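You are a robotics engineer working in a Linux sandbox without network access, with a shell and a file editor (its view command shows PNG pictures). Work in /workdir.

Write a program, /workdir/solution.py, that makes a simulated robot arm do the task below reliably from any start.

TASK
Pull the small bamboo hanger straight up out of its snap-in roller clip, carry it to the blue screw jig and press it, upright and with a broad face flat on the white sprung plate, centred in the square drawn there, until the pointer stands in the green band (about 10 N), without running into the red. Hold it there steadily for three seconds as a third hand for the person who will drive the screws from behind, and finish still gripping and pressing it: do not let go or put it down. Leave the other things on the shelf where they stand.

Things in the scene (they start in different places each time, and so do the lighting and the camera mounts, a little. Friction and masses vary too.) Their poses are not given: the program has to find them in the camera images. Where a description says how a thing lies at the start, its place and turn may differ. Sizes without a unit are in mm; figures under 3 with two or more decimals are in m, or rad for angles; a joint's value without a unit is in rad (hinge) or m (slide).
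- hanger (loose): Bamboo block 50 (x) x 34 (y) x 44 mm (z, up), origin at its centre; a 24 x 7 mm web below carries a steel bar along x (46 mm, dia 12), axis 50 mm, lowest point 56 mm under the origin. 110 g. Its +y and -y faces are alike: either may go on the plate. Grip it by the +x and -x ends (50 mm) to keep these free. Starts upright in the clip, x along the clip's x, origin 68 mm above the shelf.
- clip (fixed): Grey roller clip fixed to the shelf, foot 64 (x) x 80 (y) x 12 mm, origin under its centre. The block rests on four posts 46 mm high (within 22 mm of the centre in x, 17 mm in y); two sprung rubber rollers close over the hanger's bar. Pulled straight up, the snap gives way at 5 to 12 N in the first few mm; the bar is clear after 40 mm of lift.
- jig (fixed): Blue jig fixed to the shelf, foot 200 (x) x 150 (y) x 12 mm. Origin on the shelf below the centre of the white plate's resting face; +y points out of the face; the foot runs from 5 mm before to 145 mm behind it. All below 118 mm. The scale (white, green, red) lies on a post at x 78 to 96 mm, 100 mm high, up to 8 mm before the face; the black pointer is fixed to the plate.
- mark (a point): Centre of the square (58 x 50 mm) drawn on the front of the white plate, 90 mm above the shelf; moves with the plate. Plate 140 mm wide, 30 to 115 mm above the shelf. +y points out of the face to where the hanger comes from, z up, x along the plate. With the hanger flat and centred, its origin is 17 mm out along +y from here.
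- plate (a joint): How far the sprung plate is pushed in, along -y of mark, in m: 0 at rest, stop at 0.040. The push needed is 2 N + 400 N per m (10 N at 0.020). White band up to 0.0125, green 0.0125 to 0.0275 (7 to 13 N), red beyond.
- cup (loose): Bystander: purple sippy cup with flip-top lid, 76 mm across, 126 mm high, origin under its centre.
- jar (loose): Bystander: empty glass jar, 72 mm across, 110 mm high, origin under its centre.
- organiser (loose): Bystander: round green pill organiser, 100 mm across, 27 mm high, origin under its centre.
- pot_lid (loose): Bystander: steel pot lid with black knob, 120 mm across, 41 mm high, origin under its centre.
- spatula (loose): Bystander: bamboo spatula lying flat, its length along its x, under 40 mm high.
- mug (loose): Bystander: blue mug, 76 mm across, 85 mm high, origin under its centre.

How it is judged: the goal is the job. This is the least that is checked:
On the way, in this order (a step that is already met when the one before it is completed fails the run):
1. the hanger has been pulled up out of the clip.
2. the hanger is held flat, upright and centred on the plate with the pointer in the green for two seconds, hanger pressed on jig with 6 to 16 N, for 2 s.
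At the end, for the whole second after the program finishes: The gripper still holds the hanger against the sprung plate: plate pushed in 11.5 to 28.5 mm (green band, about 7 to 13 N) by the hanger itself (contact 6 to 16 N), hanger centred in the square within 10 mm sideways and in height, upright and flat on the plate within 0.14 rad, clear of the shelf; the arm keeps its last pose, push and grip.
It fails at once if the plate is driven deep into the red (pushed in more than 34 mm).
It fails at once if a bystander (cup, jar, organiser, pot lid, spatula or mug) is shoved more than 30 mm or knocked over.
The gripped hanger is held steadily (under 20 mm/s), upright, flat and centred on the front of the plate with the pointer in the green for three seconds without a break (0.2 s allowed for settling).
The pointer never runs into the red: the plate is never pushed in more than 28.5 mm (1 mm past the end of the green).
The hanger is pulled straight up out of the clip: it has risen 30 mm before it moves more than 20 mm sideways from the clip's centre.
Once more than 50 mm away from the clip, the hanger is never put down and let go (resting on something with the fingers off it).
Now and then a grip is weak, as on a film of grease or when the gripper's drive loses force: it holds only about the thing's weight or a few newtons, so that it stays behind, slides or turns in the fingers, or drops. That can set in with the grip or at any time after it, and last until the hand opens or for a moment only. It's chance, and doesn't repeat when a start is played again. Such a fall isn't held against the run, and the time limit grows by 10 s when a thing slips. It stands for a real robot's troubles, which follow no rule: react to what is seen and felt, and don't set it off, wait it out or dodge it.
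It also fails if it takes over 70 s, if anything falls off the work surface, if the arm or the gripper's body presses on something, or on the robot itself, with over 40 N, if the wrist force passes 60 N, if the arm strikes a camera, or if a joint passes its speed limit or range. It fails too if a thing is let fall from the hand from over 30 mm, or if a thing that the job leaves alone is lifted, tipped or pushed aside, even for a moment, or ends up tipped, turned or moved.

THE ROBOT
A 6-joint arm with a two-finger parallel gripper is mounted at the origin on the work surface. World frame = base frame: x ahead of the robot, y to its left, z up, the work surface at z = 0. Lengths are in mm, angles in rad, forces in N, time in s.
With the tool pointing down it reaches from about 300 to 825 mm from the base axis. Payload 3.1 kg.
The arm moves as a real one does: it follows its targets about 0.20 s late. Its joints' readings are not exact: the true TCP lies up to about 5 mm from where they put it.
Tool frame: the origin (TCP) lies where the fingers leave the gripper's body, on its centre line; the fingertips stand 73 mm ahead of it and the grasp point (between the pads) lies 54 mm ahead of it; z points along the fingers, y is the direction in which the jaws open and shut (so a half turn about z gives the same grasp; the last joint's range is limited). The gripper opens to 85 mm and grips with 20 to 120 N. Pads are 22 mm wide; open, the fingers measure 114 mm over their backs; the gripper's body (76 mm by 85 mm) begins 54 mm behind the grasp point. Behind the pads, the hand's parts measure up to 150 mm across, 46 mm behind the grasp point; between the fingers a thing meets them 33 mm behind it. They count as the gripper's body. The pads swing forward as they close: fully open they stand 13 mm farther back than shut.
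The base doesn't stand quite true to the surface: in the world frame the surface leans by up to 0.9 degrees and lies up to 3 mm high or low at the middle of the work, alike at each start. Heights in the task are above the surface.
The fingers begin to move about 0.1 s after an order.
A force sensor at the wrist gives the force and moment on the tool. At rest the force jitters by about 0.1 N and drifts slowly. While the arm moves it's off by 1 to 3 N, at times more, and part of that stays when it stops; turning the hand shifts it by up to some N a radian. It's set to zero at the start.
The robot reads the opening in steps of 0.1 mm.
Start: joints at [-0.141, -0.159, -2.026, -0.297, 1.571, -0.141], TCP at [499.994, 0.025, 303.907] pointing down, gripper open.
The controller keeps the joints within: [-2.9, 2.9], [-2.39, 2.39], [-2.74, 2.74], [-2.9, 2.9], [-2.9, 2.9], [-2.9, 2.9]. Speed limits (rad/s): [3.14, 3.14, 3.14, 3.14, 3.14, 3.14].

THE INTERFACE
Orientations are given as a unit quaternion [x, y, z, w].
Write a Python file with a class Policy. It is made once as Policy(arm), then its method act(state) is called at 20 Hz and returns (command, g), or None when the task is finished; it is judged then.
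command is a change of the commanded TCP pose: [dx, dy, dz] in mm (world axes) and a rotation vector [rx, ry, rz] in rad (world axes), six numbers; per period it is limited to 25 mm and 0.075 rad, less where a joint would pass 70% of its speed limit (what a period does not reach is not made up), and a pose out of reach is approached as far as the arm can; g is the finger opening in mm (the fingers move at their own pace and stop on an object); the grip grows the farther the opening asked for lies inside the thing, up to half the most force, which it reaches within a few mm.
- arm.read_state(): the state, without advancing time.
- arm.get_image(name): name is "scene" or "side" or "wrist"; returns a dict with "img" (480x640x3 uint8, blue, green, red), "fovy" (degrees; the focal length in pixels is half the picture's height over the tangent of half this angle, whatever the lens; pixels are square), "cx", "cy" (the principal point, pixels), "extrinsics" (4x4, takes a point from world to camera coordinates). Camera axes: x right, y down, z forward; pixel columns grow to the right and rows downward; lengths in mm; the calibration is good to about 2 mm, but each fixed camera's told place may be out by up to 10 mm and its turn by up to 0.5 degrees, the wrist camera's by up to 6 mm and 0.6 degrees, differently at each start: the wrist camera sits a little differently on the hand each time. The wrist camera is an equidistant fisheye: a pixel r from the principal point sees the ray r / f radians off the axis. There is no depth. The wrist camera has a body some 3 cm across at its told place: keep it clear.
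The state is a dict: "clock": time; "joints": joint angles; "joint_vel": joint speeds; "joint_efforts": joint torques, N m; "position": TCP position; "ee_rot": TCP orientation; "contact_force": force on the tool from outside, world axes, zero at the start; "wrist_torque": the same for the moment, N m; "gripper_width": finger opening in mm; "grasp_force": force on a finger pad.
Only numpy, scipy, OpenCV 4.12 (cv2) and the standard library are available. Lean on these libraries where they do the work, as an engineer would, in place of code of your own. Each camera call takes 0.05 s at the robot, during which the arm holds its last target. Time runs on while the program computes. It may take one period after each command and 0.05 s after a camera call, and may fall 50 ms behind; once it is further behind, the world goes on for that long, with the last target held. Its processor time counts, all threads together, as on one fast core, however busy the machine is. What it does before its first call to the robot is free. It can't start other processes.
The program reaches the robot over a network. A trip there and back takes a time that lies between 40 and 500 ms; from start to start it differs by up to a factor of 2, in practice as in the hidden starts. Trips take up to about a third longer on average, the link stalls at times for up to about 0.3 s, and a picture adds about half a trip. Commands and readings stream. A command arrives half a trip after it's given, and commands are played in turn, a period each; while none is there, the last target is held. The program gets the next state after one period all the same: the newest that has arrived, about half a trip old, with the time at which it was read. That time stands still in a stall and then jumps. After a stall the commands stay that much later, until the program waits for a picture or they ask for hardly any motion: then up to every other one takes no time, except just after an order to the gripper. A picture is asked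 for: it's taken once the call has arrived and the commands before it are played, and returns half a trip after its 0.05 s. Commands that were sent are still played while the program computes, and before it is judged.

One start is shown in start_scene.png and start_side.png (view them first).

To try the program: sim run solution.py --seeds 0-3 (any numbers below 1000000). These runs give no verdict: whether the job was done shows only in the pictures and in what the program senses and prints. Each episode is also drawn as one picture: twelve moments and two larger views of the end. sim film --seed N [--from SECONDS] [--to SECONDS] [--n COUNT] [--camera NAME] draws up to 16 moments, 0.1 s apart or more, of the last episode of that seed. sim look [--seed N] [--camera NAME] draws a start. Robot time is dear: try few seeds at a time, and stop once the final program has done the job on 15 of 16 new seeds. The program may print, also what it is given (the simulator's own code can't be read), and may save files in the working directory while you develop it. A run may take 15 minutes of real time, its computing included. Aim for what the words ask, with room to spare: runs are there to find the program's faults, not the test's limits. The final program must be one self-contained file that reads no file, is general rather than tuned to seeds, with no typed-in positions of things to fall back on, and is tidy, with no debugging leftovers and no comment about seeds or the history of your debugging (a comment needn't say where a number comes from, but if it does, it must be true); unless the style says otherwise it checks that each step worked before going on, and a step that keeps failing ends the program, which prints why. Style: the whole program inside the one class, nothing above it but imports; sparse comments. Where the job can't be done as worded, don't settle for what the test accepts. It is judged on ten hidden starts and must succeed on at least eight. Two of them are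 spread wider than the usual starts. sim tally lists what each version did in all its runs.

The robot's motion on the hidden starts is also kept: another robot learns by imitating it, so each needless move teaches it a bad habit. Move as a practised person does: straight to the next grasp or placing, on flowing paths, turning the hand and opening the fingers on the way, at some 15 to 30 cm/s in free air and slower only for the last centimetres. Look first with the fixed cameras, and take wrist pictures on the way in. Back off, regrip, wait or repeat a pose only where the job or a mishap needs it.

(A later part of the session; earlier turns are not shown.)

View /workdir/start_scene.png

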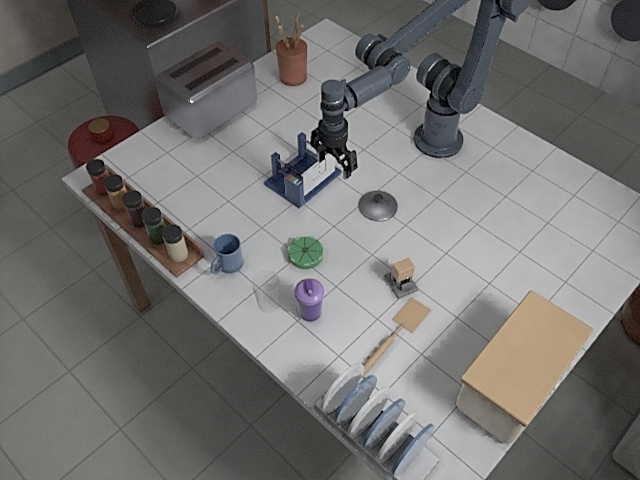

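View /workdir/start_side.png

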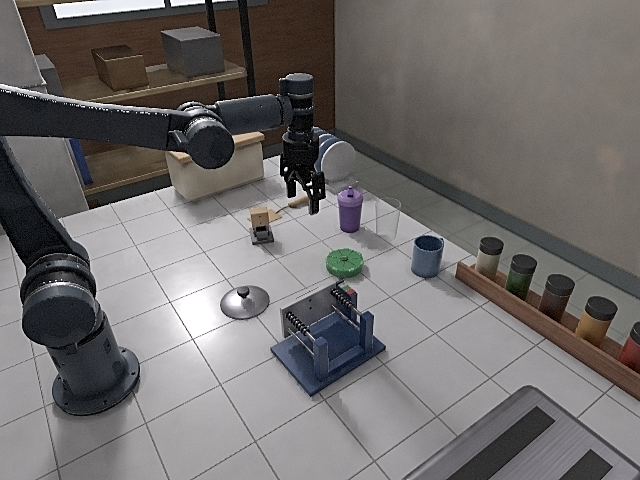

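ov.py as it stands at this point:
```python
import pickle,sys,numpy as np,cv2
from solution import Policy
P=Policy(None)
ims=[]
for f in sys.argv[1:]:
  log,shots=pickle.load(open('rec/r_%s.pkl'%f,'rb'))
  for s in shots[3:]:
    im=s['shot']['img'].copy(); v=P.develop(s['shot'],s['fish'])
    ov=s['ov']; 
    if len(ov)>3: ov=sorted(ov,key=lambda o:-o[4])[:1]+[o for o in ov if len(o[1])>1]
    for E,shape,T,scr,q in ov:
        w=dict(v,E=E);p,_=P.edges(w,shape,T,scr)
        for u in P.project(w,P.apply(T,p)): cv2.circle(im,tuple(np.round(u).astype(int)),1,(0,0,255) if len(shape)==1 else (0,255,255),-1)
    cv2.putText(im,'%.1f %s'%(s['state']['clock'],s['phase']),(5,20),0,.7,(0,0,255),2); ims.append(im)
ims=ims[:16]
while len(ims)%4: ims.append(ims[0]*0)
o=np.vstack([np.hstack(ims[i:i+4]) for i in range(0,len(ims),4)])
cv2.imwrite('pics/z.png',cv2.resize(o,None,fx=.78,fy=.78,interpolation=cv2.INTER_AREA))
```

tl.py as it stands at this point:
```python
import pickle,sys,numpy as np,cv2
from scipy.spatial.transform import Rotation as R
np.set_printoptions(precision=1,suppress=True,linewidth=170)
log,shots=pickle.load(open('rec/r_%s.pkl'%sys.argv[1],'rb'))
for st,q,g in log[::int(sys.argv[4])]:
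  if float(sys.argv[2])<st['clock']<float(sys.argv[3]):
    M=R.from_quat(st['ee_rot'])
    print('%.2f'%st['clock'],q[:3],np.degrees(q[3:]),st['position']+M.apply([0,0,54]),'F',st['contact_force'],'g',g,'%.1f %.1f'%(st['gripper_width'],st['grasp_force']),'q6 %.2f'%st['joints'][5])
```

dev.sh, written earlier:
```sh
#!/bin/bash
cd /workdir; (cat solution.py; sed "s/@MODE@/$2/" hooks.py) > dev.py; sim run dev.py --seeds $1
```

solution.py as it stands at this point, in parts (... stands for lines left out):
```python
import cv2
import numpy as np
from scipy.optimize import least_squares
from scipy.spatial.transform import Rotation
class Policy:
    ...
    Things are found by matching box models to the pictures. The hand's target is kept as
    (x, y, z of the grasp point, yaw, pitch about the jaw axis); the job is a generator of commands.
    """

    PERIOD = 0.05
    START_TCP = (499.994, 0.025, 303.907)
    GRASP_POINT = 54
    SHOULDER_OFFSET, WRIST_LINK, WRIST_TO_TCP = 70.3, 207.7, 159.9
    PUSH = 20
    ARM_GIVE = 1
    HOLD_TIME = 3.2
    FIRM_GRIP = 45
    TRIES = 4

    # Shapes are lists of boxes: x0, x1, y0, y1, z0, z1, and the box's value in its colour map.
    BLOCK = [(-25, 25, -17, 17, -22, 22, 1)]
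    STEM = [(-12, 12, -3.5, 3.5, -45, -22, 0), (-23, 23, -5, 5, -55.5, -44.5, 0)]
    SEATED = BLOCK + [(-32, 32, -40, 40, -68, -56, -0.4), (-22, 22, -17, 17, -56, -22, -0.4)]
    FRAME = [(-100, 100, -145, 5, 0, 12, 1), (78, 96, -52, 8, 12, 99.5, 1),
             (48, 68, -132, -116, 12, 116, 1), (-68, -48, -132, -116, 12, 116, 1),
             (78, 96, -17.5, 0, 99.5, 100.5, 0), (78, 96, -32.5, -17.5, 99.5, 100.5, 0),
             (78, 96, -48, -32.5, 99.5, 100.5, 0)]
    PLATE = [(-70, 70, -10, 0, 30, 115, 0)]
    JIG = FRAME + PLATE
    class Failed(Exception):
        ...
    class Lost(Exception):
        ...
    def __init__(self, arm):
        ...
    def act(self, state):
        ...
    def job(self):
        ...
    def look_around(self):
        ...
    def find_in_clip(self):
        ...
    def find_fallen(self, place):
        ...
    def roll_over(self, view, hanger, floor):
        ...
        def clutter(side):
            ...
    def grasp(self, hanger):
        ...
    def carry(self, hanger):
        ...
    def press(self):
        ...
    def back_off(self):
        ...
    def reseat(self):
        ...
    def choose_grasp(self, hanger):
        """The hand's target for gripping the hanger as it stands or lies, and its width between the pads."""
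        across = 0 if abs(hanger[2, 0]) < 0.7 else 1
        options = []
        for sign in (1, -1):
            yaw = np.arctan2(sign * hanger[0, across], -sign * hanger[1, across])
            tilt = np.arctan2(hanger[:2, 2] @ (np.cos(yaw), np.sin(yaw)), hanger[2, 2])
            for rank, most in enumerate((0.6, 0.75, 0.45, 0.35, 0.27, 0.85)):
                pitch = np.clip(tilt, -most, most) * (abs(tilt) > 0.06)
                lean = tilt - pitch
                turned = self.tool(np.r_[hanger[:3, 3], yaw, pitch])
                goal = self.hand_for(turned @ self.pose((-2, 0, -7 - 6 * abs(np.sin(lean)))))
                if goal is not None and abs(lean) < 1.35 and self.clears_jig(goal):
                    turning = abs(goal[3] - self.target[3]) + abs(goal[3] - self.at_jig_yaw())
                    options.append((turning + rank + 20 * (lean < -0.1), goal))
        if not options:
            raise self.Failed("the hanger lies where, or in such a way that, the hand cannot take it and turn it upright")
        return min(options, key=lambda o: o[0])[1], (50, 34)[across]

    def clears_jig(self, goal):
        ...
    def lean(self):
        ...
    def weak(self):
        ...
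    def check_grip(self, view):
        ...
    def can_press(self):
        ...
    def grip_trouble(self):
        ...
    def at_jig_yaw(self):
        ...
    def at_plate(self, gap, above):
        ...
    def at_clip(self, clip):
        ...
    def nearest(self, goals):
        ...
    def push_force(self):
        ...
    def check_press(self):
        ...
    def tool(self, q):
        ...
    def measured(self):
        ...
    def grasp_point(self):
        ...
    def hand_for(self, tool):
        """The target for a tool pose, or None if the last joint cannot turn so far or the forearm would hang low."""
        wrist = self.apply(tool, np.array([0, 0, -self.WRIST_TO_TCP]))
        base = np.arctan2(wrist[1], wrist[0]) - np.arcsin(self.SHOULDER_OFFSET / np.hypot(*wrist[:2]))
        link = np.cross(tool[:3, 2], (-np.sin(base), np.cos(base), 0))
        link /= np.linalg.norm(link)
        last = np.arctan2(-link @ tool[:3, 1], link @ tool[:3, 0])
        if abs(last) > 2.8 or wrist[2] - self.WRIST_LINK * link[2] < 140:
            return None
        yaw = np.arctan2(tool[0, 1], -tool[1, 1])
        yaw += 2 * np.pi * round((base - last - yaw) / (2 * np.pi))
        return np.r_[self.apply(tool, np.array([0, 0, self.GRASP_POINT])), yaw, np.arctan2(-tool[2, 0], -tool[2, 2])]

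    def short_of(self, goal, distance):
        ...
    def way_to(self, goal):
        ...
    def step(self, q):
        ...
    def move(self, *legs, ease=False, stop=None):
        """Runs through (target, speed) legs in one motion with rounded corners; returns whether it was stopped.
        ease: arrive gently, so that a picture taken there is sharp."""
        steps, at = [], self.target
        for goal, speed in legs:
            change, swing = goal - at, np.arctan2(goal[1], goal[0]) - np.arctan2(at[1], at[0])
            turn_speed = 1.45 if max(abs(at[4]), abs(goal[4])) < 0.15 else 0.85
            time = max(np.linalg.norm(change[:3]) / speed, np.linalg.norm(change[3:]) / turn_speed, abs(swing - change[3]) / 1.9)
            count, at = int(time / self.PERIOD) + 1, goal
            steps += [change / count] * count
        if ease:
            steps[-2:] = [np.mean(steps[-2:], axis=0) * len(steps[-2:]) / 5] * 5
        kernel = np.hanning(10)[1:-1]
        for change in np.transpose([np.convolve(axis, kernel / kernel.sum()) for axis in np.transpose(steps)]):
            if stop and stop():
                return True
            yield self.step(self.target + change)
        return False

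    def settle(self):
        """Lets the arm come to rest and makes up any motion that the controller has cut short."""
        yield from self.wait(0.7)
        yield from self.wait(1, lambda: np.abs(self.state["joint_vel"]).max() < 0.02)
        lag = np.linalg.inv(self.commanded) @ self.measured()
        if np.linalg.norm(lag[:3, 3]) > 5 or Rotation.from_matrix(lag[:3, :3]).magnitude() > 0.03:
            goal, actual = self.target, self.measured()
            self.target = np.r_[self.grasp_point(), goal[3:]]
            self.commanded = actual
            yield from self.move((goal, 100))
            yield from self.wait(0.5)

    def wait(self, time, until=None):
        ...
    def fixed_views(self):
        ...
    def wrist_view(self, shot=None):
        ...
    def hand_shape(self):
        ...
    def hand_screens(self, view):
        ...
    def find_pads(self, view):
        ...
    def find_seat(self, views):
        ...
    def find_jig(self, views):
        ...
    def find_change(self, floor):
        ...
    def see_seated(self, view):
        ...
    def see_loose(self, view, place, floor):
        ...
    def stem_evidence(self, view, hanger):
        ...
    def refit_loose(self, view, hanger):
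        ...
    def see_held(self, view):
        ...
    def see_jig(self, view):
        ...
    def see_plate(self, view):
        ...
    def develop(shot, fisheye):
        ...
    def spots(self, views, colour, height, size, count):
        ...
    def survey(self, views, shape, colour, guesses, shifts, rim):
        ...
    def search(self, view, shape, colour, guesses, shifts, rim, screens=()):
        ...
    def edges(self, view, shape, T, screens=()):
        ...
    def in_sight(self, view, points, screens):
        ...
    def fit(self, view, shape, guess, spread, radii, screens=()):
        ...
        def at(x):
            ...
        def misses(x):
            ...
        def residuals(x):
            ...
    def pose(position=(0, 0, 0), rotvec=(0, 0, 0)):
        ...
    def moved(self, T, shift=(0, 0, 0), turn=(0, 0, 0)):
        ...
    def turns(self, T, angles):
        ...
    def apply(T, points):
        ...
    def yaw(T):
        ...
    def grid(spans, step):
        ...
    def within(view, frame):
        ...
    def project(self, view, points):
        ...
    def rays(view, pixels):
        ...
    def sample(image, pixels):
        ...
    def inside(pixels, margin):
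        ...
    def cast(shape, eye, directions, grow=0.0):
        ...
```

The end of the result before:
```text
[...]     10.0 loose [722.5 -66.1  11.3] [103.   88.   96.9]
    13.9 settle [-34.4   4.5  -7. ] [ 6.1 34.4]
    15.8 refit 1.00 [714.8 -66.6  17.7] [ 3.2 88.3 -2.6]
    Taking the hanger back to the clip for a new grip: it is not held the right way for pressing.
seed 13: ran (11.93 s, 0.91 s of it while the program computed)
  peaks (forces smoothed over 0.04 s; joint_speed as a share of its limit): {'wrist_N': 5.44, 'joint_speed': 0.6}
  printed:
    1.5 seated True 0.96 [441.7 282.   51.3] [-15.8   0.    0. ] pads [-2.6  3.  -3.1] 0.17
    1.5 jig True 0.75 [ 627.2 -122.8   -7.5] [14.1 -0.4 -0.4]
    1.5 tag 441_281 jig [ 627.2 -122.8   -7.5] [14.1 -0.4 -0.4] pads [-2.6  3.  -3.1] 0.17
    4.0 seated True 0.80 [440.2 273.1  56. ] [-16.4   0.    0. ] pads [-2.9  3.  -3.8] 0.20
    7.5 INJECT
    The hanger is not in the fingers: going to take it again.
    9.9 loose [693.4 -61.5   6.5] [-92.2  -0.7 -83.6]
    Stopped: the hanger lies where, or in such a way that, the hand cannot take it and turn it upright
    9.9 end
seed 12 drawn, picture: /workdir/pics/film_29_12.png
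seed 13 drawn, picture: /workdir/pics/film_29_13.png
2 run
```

```bash
cd /workdir; python3 - <<'E'
s=open('solution.py').read()
def rep(a,b,n=1):
    global s
    assert s.count(a)>=1,a
    s=s.replace(a,b)
rep('''    SHOULDER_OFFSET, WRIST_LINK, WRIST_TO_TCP = 70.3, 207.7, 159.9
''','''    SHOULDER_HEIGHT, SHOULDER_OFFSET, ARM_REACH, WRIST_LINK, WRIST_TO_TCP = 234.2, 70.3, 680, 207.7, 159.9
''')
rep('''or None if the last joint cannot turn so far or the forearm would hang low."""''','''or None if the arm cannot reach or turn so far, or its forearm would hang low."""''')
rep('''        if abs(last) > 2.8 or wrist[2] - self.WRIST_LINK * link[2] < 140:
''','''        forearm = wrist - self.WRIST_LINK * link
        reach = np.hypot(forearm[:2] @ (np.cos(base), np.sin(base)), forearm[2] - self.SHOULDER_HEIGHT)
        if abs(last) > 2.8 or forearm[2] < 140 or reach > self.ARM_REACH:
''')
rep('''                if goal is not None and abs(lean) < 1.35 and self.clears_jig(goal):
''','''                if goal is None or abs(lean) > 1.35 or self.hand_for(self.tool(self.short_of(goal, 85))) is None:
                    continue
                if self.clears_jig(goal):
''')
rep('''        for goal, speed in legs:
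''','''        for goal, speed in self.with_safe_turns(legs):
''')
rep('''    def settle(self''','''    def with_safe_turns(self, legs):
        """Where turning a tilted hand would take the arm through a bad pose, the hand turns upright."""
        at = self.target
        for goal, speed in legs:
            tilted_turn = max(abs(at[4]), abs(goal[4])) > 0.15 and abs(goal[3] - at[3]) > 0.3
            if tilted_turn and any(self.hand_for(self.tool(q)) is None for q in np.linspace(at, goal, 12)[1:-1]):
                for end in (at, goal):
                    yield np.r_[end[:2], max(at[2], goal[2]), end[3], 0], speed
            yield goal, speed
            at = goal

    def settle(self''')
open('solution.py','w').write(s)
E
./dev.sh 20-27 | grep -v 'peaks_\|drawn\| tag '
```

```text
seed 20: ran (14.39 s, 0.48 s of it while the program computed)
  peaks (forces smoothed over 0.04 s; joint_speed as a share of its limit): {'wrist_N': 9.1, 'joint_speed': 0.51}
  printed:
    1.0 seated True 0.95 [535.  103.9  55.1] [-178.4    0.     0. ] pads [-1.8  0.4 -3.1] 0.18
    1.0 jig True 0.81 [ 571.9 -137.5   -7.5] [-10.8  -0.   -0.2]
    3.2 seated True 0.73 [535.7 101.   56.8] [-178.3    0.     0. ] pads [-2.2  0.4 -3.8] 0.20
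    6.9 held True 0.99 [ 1.7 -0.1 61.1] was [ 2.  0. 61.] lean -2.0
    6.9 jig True 0.81 [ 573.3 -137.6   -7.6] [-11.1  -0.1   0.3]
    9.5 pointer 18.406296349181208 0.61 [ 574.8 -136.8   -8.2] [-10.8  -0.2   0.3]
    9.5 check (None, array([-1.4,  1.6,  0.6])) 0.86 held [ 2.5 -0.1 60.6] F 9.5 grip 64
    13.0 pointer 18.416474675622858 0.65 [ 574.8 -136.9   -8.1] [-10.8  -0.3   0.3]
    13.0 check (None, array([-1.3,  1.6,  1. ])) 0.86 held [ 2.8 -0.  60.2] F 9.6 grip 64
    13.0 end
seed 21: ran (11.6 s, 0.62 s of it while the program computed)
  peaks (forces smoothed over 0.04 s; joint_speed as a share of its limit): {'wrist_N': 5.75, 'joint_speed': 0.45}
  printed:
    1.0 jig True 0.82 [ 652.8 -264.9  -14.8] [ 7.8 -0.2 -0. ]
    3.2 seated True 1.00 [440.1 306.   55.4] [151.1   0.    0. ] pads [-0.3 -0.  -4.2] 0.20
    9.3 held True 0.96 [ 0.1  0.1 64. ] was [ 2.  0. 61.] lean -2.3
    9.3 jig False 0.39 [ 652.8 -264.9  -14.8] [ 7.8 -0.2 -0. ]
    9.7 held True 0.95 [ 0.2  0.1 63.9] was [ 0.1  0.1 64. ] lean -2.4
    9.7 jig False 0.30 [ 652.8 -264.9  -14.8] [ 7.8 -0.2 -0. ]
    10.1 held True 0.97 [ 0.2  0.1 64. ] was [ 0.2  0.1 63.9] lean -2.4
    10.1 jig False 0.27 [ 652.8 -264.9  -14.8] [ 7.8 -0.2 -0. ]
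    Stopped: the wrist camera does not show the jig
    10.1 end
seed 22: ran (40.75 s, 0.92 s of it while the program computed)
  peaks (forces smoothed over 0.04 s; joint_speed as a share of its limit): {'wrist_N': 9.44, 'joint_speed': 0.56}
  printed:
    1.2 seated True 1.00 [523.1 215.8  54.4] [-170.3    0.     0. ] pads [-4.1  0.8 -0.3] 0.20
    1.2 jig True 0.77 [ 493.9 -177.6   -8.9] [-20.7  -0.4   0. ]
    3.4 seated True 0.74 [522.4 211.3  55.4] [-169.1    0.     0. ] pads [-4.1  0.8 -0.3] 0.20
    7.9 held True 0.52 [-1.  -0.1 61.9] was [ 2.  0. 61.] lean -3.4
    Taking the hanger back to the clip for a new grip: it has slid back, so the fingers would meet the plate.
    10.3 settle [ 0.  -0.6  0.1] [-79.2   3.4]
    10.7 held True 0.90 [-1.3  0.  62. ] was [-1.  -0.1 61.9] lean -2.2
    13.4 held True 0.99 [-1.2  0.1 62.1] was [-1.3  0.  62. ] lean -1.9
    15.1 seated True 0.65 [525.3 194.3  59.8] [-169.8    0.     0. ] pads [-4.1  0.8 -0.3] 0.20
    19.6 held True 0.95 [-3.9 -0.  62.6] was [ 2. -0. 61.] lean 13.2
    Taking the hanger back to the clip for a new grip: it has slid back, so the fingers would meet the plate.
    21.9 settle [-0.2  0.   0.2] [-79.1 -13.2]
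    22.4 held True 0.84 [-3.9 -0.1 62.7] was [-3.9 -0.  62.6] lean 12.6
    25.0 held True 0.91 [-4.7 -0.3 64. ] was [-3.9 -0.1 62.7] lean 11.4
    27.0 seated True 0.74 [522.  211.5  55. ] [-169.3    0.     0. ] pads [-4.1  0.8 -0.3] 0.20
    30.6 held True 0.89 [ 1.1  0.  63.7] was [ 2.  0. 61.] lean -1.3
    32.9 held True 0.82 [ 1.   0.  63.8] was [ 1.1  0.  63.7] lean -2.3
    32.9 jig True 0.75 [ 493.2 -175.4   -8.1] [-21.2  -0.1   0.3]
    35.7 pointer 19.013767559424483 0.78 [ 491.9 -175.6   -6.9] [-20.6  -0.1  -0.1]
    35.7 check (None, array([ 1. ,  1. , -1.3])) 1.00 held [ 1.2  0.  63.4] F 9.9 grip 70
    39.3 pointer 19.016971818405143 0.75 [ 491.8 -175.7   -7. ] [-20.7  -0.   -0.2]
    39.3 check (None, array([ 1.,  1., -1.])) 1.00 held [ 1.3  0.  63.2] F 10.0 grip 70
    39.3 end
seed 23: ran (10.45 s, 0.68 s of it while the program computed)
  peaks (forces smoothed over 0.04 s; joint_speed as a share of its limit): {'wrist_N': 5.69, 'joint_speed': 0.54}
  printed:
    1.1 seated True 0.91 [626.5 214.9  56.4] [154.7   0.    0. ] pads [-3.7  0.4 -6.1] 0.19
    1.1 jig True 0.84 [ 597.6 -117.5   -6.8] [-7.5 -0.1 -0.4]
    3.6 seated True 0.85 [623.4 213.9  57.4] [153.   0.   0.] pads [-3.7  0.4 -6.4] 0.20
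    7.9 held True 0.90 [ 0.9  0.3 62.9] was [ 2. -0. 61.] lean 1.5
    7.9 jig False 0.37 [ 597.6 -117.5   -6.8] [-7.5 -0.1 -0.4]
    8.4 held True 0.96 [ 0.9  0.3 62.8] was [ 0.9  0.3 62.9] lean 1.5
    8.4 jig False 0.51 [ 597.6 -117.5   -6.8] [-7.5 -0.1 -0.4]
    8.9 held True 0.95 [ 0.9  0.3 62.9] was [ 0.9  0.3 62.8] lean 1.4
    8.9 jig False 0.53 [ 597.6 -117.5   -6.8] [-7.5 -0.1 -0.4]
    Stopped: the wrist camera does not show the jig
    8.9 end
seed 24: ran (15.95 s, 0.48 s of it while the program computed)
  peaks (forces smoothed over 0.04 s; joint_speed as a share of its limit): {'wrist_N': 9.8, 'joint_speed': 0.53}
  printed:
    1.2 jig True 0.80 [ 580.5 -212.7   -9.2] [-4.2 -0.4 -0.2]
    3.3 seated True 0.84 [483.6 274.6  53.1] [179.9   0.    0. ] pads [ 2.7 -4.5 -1.2] 0.19
    8.2 held True 0.93 [ 1.6 -0.2 60.8] was [ 2.  0. 61.] lean -1.9
    8.2 jig True 0.86 [ 580.2 -213.6   -8.5] [-4.3 -0.3 -0.4]
    10.9 pointer 19.05833859037803 0.64 [ 579.9 -212.7   -7.5] [-4.4 -0.2 -0.5]
    10.9 check (None, array([ 1.6,  0.9, -1.4])) 0.95 held [ 2.2 -0.2 60.9] F 9.7 grip 64
    14.5 pointer 19.29382087991551 0.65 [ 579.8 -212.6   -7.4] [-4.5 -0.1 -0.6]
    14.5 check (None, array([ 1.5,  0.7, -1.2])) 0.95 held [ 2.4 -0.2 60.6] F 9.8 grip 64
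    14.5 end
seed 25: ran (15.33 s, 0.57 s of it while the program computed)
  peaks (forces smoothed over 0.04 s; joint_speed as a share of its limit): {'wrist_N': 9.87, 'joint_speed': 0.51}
  printed:
    1.0 seated True 0.94 [466.5 106.9  53.9] [171.3   0.    0. ] pads [-4.5 -3.4 -3.3] 0.19
    1.0 jig True 0.79 [ 422.7 -282.8  -11.7] [18.7 -0.1 -0.1]
    3.1 seated True 0.79 [466.6 103.   54.3] [171.5   0.    0. ] pads [-4.9 -3.7 -2.9] 0.20
    7.6 held True 0.79 [ 2.4 -0.3 59.2] was [ 2. -0. 61.] lean -3.1
    7.6 jig True 0.72 [ 425.  -281.6   -9.2] [18.5 -0.3 -0.3]
    10.4 pointer 19.733536873907482 0.75 [ 424.7 -281.8   -7.9] [18.9 -0.7 -0.4]
    10.4 check (None, array([ 4.5,  0.3, -0.8])) 0.97 held [ 3.2 -0.3 58.4] F 10.1 grip 64
    13.9 pointer 19.859500660189706 0.78 [ 425.2 -281.8   -8.4] [19.  -1.1 -0.5]
    13.9 check (None, array([4.6, 0.1, 0.1])) 0.97 held [ 3.5 -0.3 58. ] F 10.2 grip 64
    13.9 end
seed 26: ran (14.76 s, 0.47 s of it while the program computed)
  peaks (forces smoothed over 0.04 s; joint_speed as a share of its limit): {'wrist_N': 10.43, 'joint_speed': 0.52}
  printed:
    0.9 seated True 0.94 [378.1 240.4  51.7] [-164.8    0.     0. ] pads [-4.6 -1.5 -6.3] 0.12
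    0.9 jig True 0.75 [ 466.  -147.8  -14.7] [-8.  -0.1  0.2]
    3.0 seated True 0.73 [380.2 233.   53.9] [-165.4    0.     0. ] pads [-7.4 -1.5 -3.1] 0.19
    7.3 held True 0.83 [ 0.7 -0.  59.5] was [ 2.  0. 61.] lean -3.6
    7.3 jig True 0.82 [ 470.2 -147.1   -8.3] [-8.3  0.1  0.7]
    9.9 pointer 21.106794992500724 0.68 [ 471.2 -145.9   -7.7] [-7.9 -0.3  0.4]
    9.9 check (None, array([-1.2, -1.1, -2.3])) 0.94 held [ 0.7 -0.  59.4] F 11.2 grip 63
    13.4 pointer 20.87124542107462 0.70 [ 471.1 -146.3   -7.7] [-7.9 -0.5  0.2]
    13.4 check (None, array([-0.8, -0.9, -2.3])) 0.89 held [ 0.8 -0.  59.4] F 11.2 grip 63
    13.4 end
seed 27: ran (15.48 s, 0.44 s of it while the program computed)
  peaks (forces smoothed over 0.04 s; joint_speed as a share of its limit): {'wrist_N': 9.92, 'joint_speed': 0.56}
  printed:
    1.2 seated True 0.89 [487.5 213.4  50.5] [169.1   0.    0. ] pads [-1.5  3.7 -0.8] 0.18
    1.2 jig True 0.81 [564.4 -55.6  -9.2] [-14.8  -0.4  -0.2]
    3.5 seated True 0.91 [487.3 209.5  54.1] [167.9   0.    0. ] pads [-1.5  3.7 -0.8] 0.18
    7.6 held True 0.89 [ 1.5 -0.4 60.7] was [ 2.  0. 61.] lean -1.5
    7.6 jig True 0.82 [562.1 -54.9  -9.1] [-14.9   0.1  -0.2]
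    10.4 pointer 18.691096661457973 0.81 [563.2 -54.6  -8.9] [-14.7  -0.2  -0.4]
    10.4 check (None, array([-1.7,  1.3, -2.3])) 0.95 held [ 1.5 -0.4 60.4] F 9.7 grip 64
    14.1 pointer 18.699856463857177 0.80 [563.2 -54.7  -8.9] [-14.7  -0.3  -0.4]
    14.1 check (None, array([-1.6,  1.3, -2.1])) 0.95 held [ 1.7 -0.4 60.1] F 9.6 grip 64
    14.1 end
8 run
```

```bash
cd /workdir; ls -t rec | head -8; python3 ov.py $(ls -t rec | head -8 | grep 'r_4[34]._[23]\|r_62' | sed 's/r_//;s/.pkl//'); cp pics/z.png pics/za.png; python3 ov.py 523_215; python3 tl.py 523_215 4.2 8.2 2
```

View /workdir/pics/za.png

View /workdir/pics/z.png

```text
r_487_213.pkl
r_523_215.pkl
r_378_240.pkl
r_466_106.pkl
r_486_264.pkl
r_534_103.pkl
r_626_214.pkl
r_436_298.pkl
4.29 [522.  213.3  62.4] [-79.1   0. ] [523.5 215.5  94.8] F [-0.5  2.1 -0.8] g 70 69.9 0.0 q6 1.65
4.38 [522.  213.3  62.4] [-79.1   0. ] [523.5 214.7  84.2] F [ 0.2  1.6 -0.7] g 70 69.9 0.0 q6 1.65
4.50 [522.  213.3  62.4] [-79.1   0. ] [523.5 213.4  73.4] F [-0.3  2.1 -0.9] g 40 69.9 0.0 q6 1.65
4.58 [522.  213.3  62.4] [-79.1   0. ] [523.4 212.2  68.3] F [-0.   1.8 -1. ] g 40 69.9 0.0 q6 1.64
4.69 [522.  213.3  62.4] [-79.1   0. ] [523.  212.2  64.9] F [ 0.   2.1 -0.7] g 40 69.9 0.0 q6 1.64
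4.69 [522.  213.3  62.4] [-79.1   0. ] [523.  212.2  64.9] F [ 0.   2.1 -0.7] g 40 69.9 0.0 q6 1.64
4.69 [522.  213.3  62.4] [-79.1   0. ] [523.  212.2  64.9] F [ 0.   2.1 -0.7] g 40 69.9 0.0 q6 1.64
4.97 [522.  213.3  62.4] [-79.1   0. ] [522.8 211.9  62.9] F [ 0.   2.2 -0.5] g 40 53.3 0.0 q6 1.64
5.10 [522.  213.3  62.8] [-79.1   0. ] [523.  211.9  63.1] F [ 0.   1.9 -1.2] g 40 49.4 64.3 q6 1.64
5.18 [522.  213.3  65.1] [-79.1   0. ] [523.  212.   63.1] F [ 0.3  1.1 -0.6] g 40 49.4 64.3 q6 1.64
5.27 [522.  213.3  71.6] [-79.1   0. ] [522.9 212.1  63.1] F [ 0.7  0.2 -0. ] g 40 49.4 64.3 q6 1.64
5.40 [522.  213.3  83.8] [-79.1   0. ] [522.9 212.5  63. ] F [ 0.6 -0.3  1.8] g 40 49.4 64.2 q6 1.64
5.50 [522.  213.3  99.7] [-79.1   0. ] [522.8 212.7  63. ] F [ 0.9 -0.4  2. ] g 40 49.4 64.3 q6 1.64
5.59 [522.  212.9 116.3] [-79.2   0. ] [522.7 212.9  63. ] F [ 1.3 -0.4  1.7] g 40 49.4 64.3 q6 1.64
5.69 [521.9 207.5 129.6] [-79.7   0. ] [522.7 213.   63. ] F [ 1.4 -0.6  1.7] g 40 49.4 64.3 q6 1.64
5.80 [521.4 191.1 135.9] [-81.2   0. ] [520.8 212.9  63.2] F [ 1.8  0.4 -2.1] g 40 49.4 64.4 q6 1.64
5.90 [520.8 166.  136.8] [-83.5   0. ] [518.3 212.3  67.7] F [ 1.1  0.9 -4.4] g 40 49.4 64.0 q6 1.64
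6.00 [520.1 139.1 136.5] [-86.1   0. ] [517.6 212.4  79.2] F [-0.6  2.1 -2.1] g 40 49.4 64.1 q6 1.64
6.05 [519.4 112.1 136.2] [-88.6   0. ] [517.7 212.9  86.4] F [-0.1  1.1 -1.9] g 40 49.4 64.1 q6 1.64
6.06 [518.7  85.1 135.8] [-91.1   0. ] [517.7 212.9  87.6] F [-0.4  1.2 -2.3] g 40 49.4 64.1 q6 1.64
6.30 [518.   58.1 135.5] [-93.6   0. ] [516.2 209.8 121.2] F [-0.2  1.9 -1.2] g 40 49.4 64.1 q6 1.64
6.39 [517.3  31.1 135.1] [-96.2   0. ] [518.7 198.6 131.5] F [ 0.5  1.5 -0.5] g 40 49.4 64.2 q6 1.64
6.50 [516.6   4.2 134.8] [-98.7   0. ] [519.1 173.2 134.6] F [-0.5  3.2 -1.4] g 40 49.4 64.2 q6 1.64
6.58 [515.9 -22.8 134.4] [-101.2    0. ] [519.  152.2 135.3] F [ 0.3  2.3 -1.3] g 40 49.4 64.2 q6 1.63
6.67 [515.1 -49.8 134.1] [-103.7    0. ] [518.4 128.1 135. ] F [ 0.   1.3 -0.5] g 40 49.4 64.2 q6 1.63
6.80 [514.5 -75.6 133.8] [-106.1    0. ] [517.4  94.7 134.1] F [-0.8  1.4 -1.2] g 40 49.4 64.2 q6 1.62
6.88 [513.9 -96.2 133.5] [-108.1    0. ] [516.9  74.6 133.6] F [-0.3  2.  -2.3] g 40 49.4 64.2 q6 1.61
7.00 [ 513.6 -110.1  133.3] [-109.4    0. ] [516.7  41.  133.4] F [ 0.6  1.8 -1.4] g 40 49.4 64.2 q6 1.60
7.09 [ 513.3 -119.   133.2] [-110.2    0. ] [516.5  16.4 133.1] F [ 1.3  1.9 -1.7] g 40 49.4 64.2 q6 1.59
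7.19 [ 513.2 -123.2  133.2] [-110.6    0. ] [516.2 -10.5 132.8] F [ 0.7  2.5 -1.4] g 40 49.4 64.2 q6 1.59
7.25 [ 513.2 -124.   133.2] [-110.7    0. ] [515.8 -26.1 133. ] F [ 0.7  2.1 -1.6] g 40 49.4 64.2 q6 1.58
8.07 [ 513.3 -122.1  133.1] [-110.5    0. ] [ 513.  -123.2  132.9] F [ 0.5  2.5 -1.7] g 40 49.4 64.2 q6 1.56
8.18 [ 513.6 -111.6  133. ] [-109.5    0.1] [ 513.1 -123.6  133. ] F [ 0.6  2.5 -1.7] g 40 49.4 64.2 q6 1.56
```

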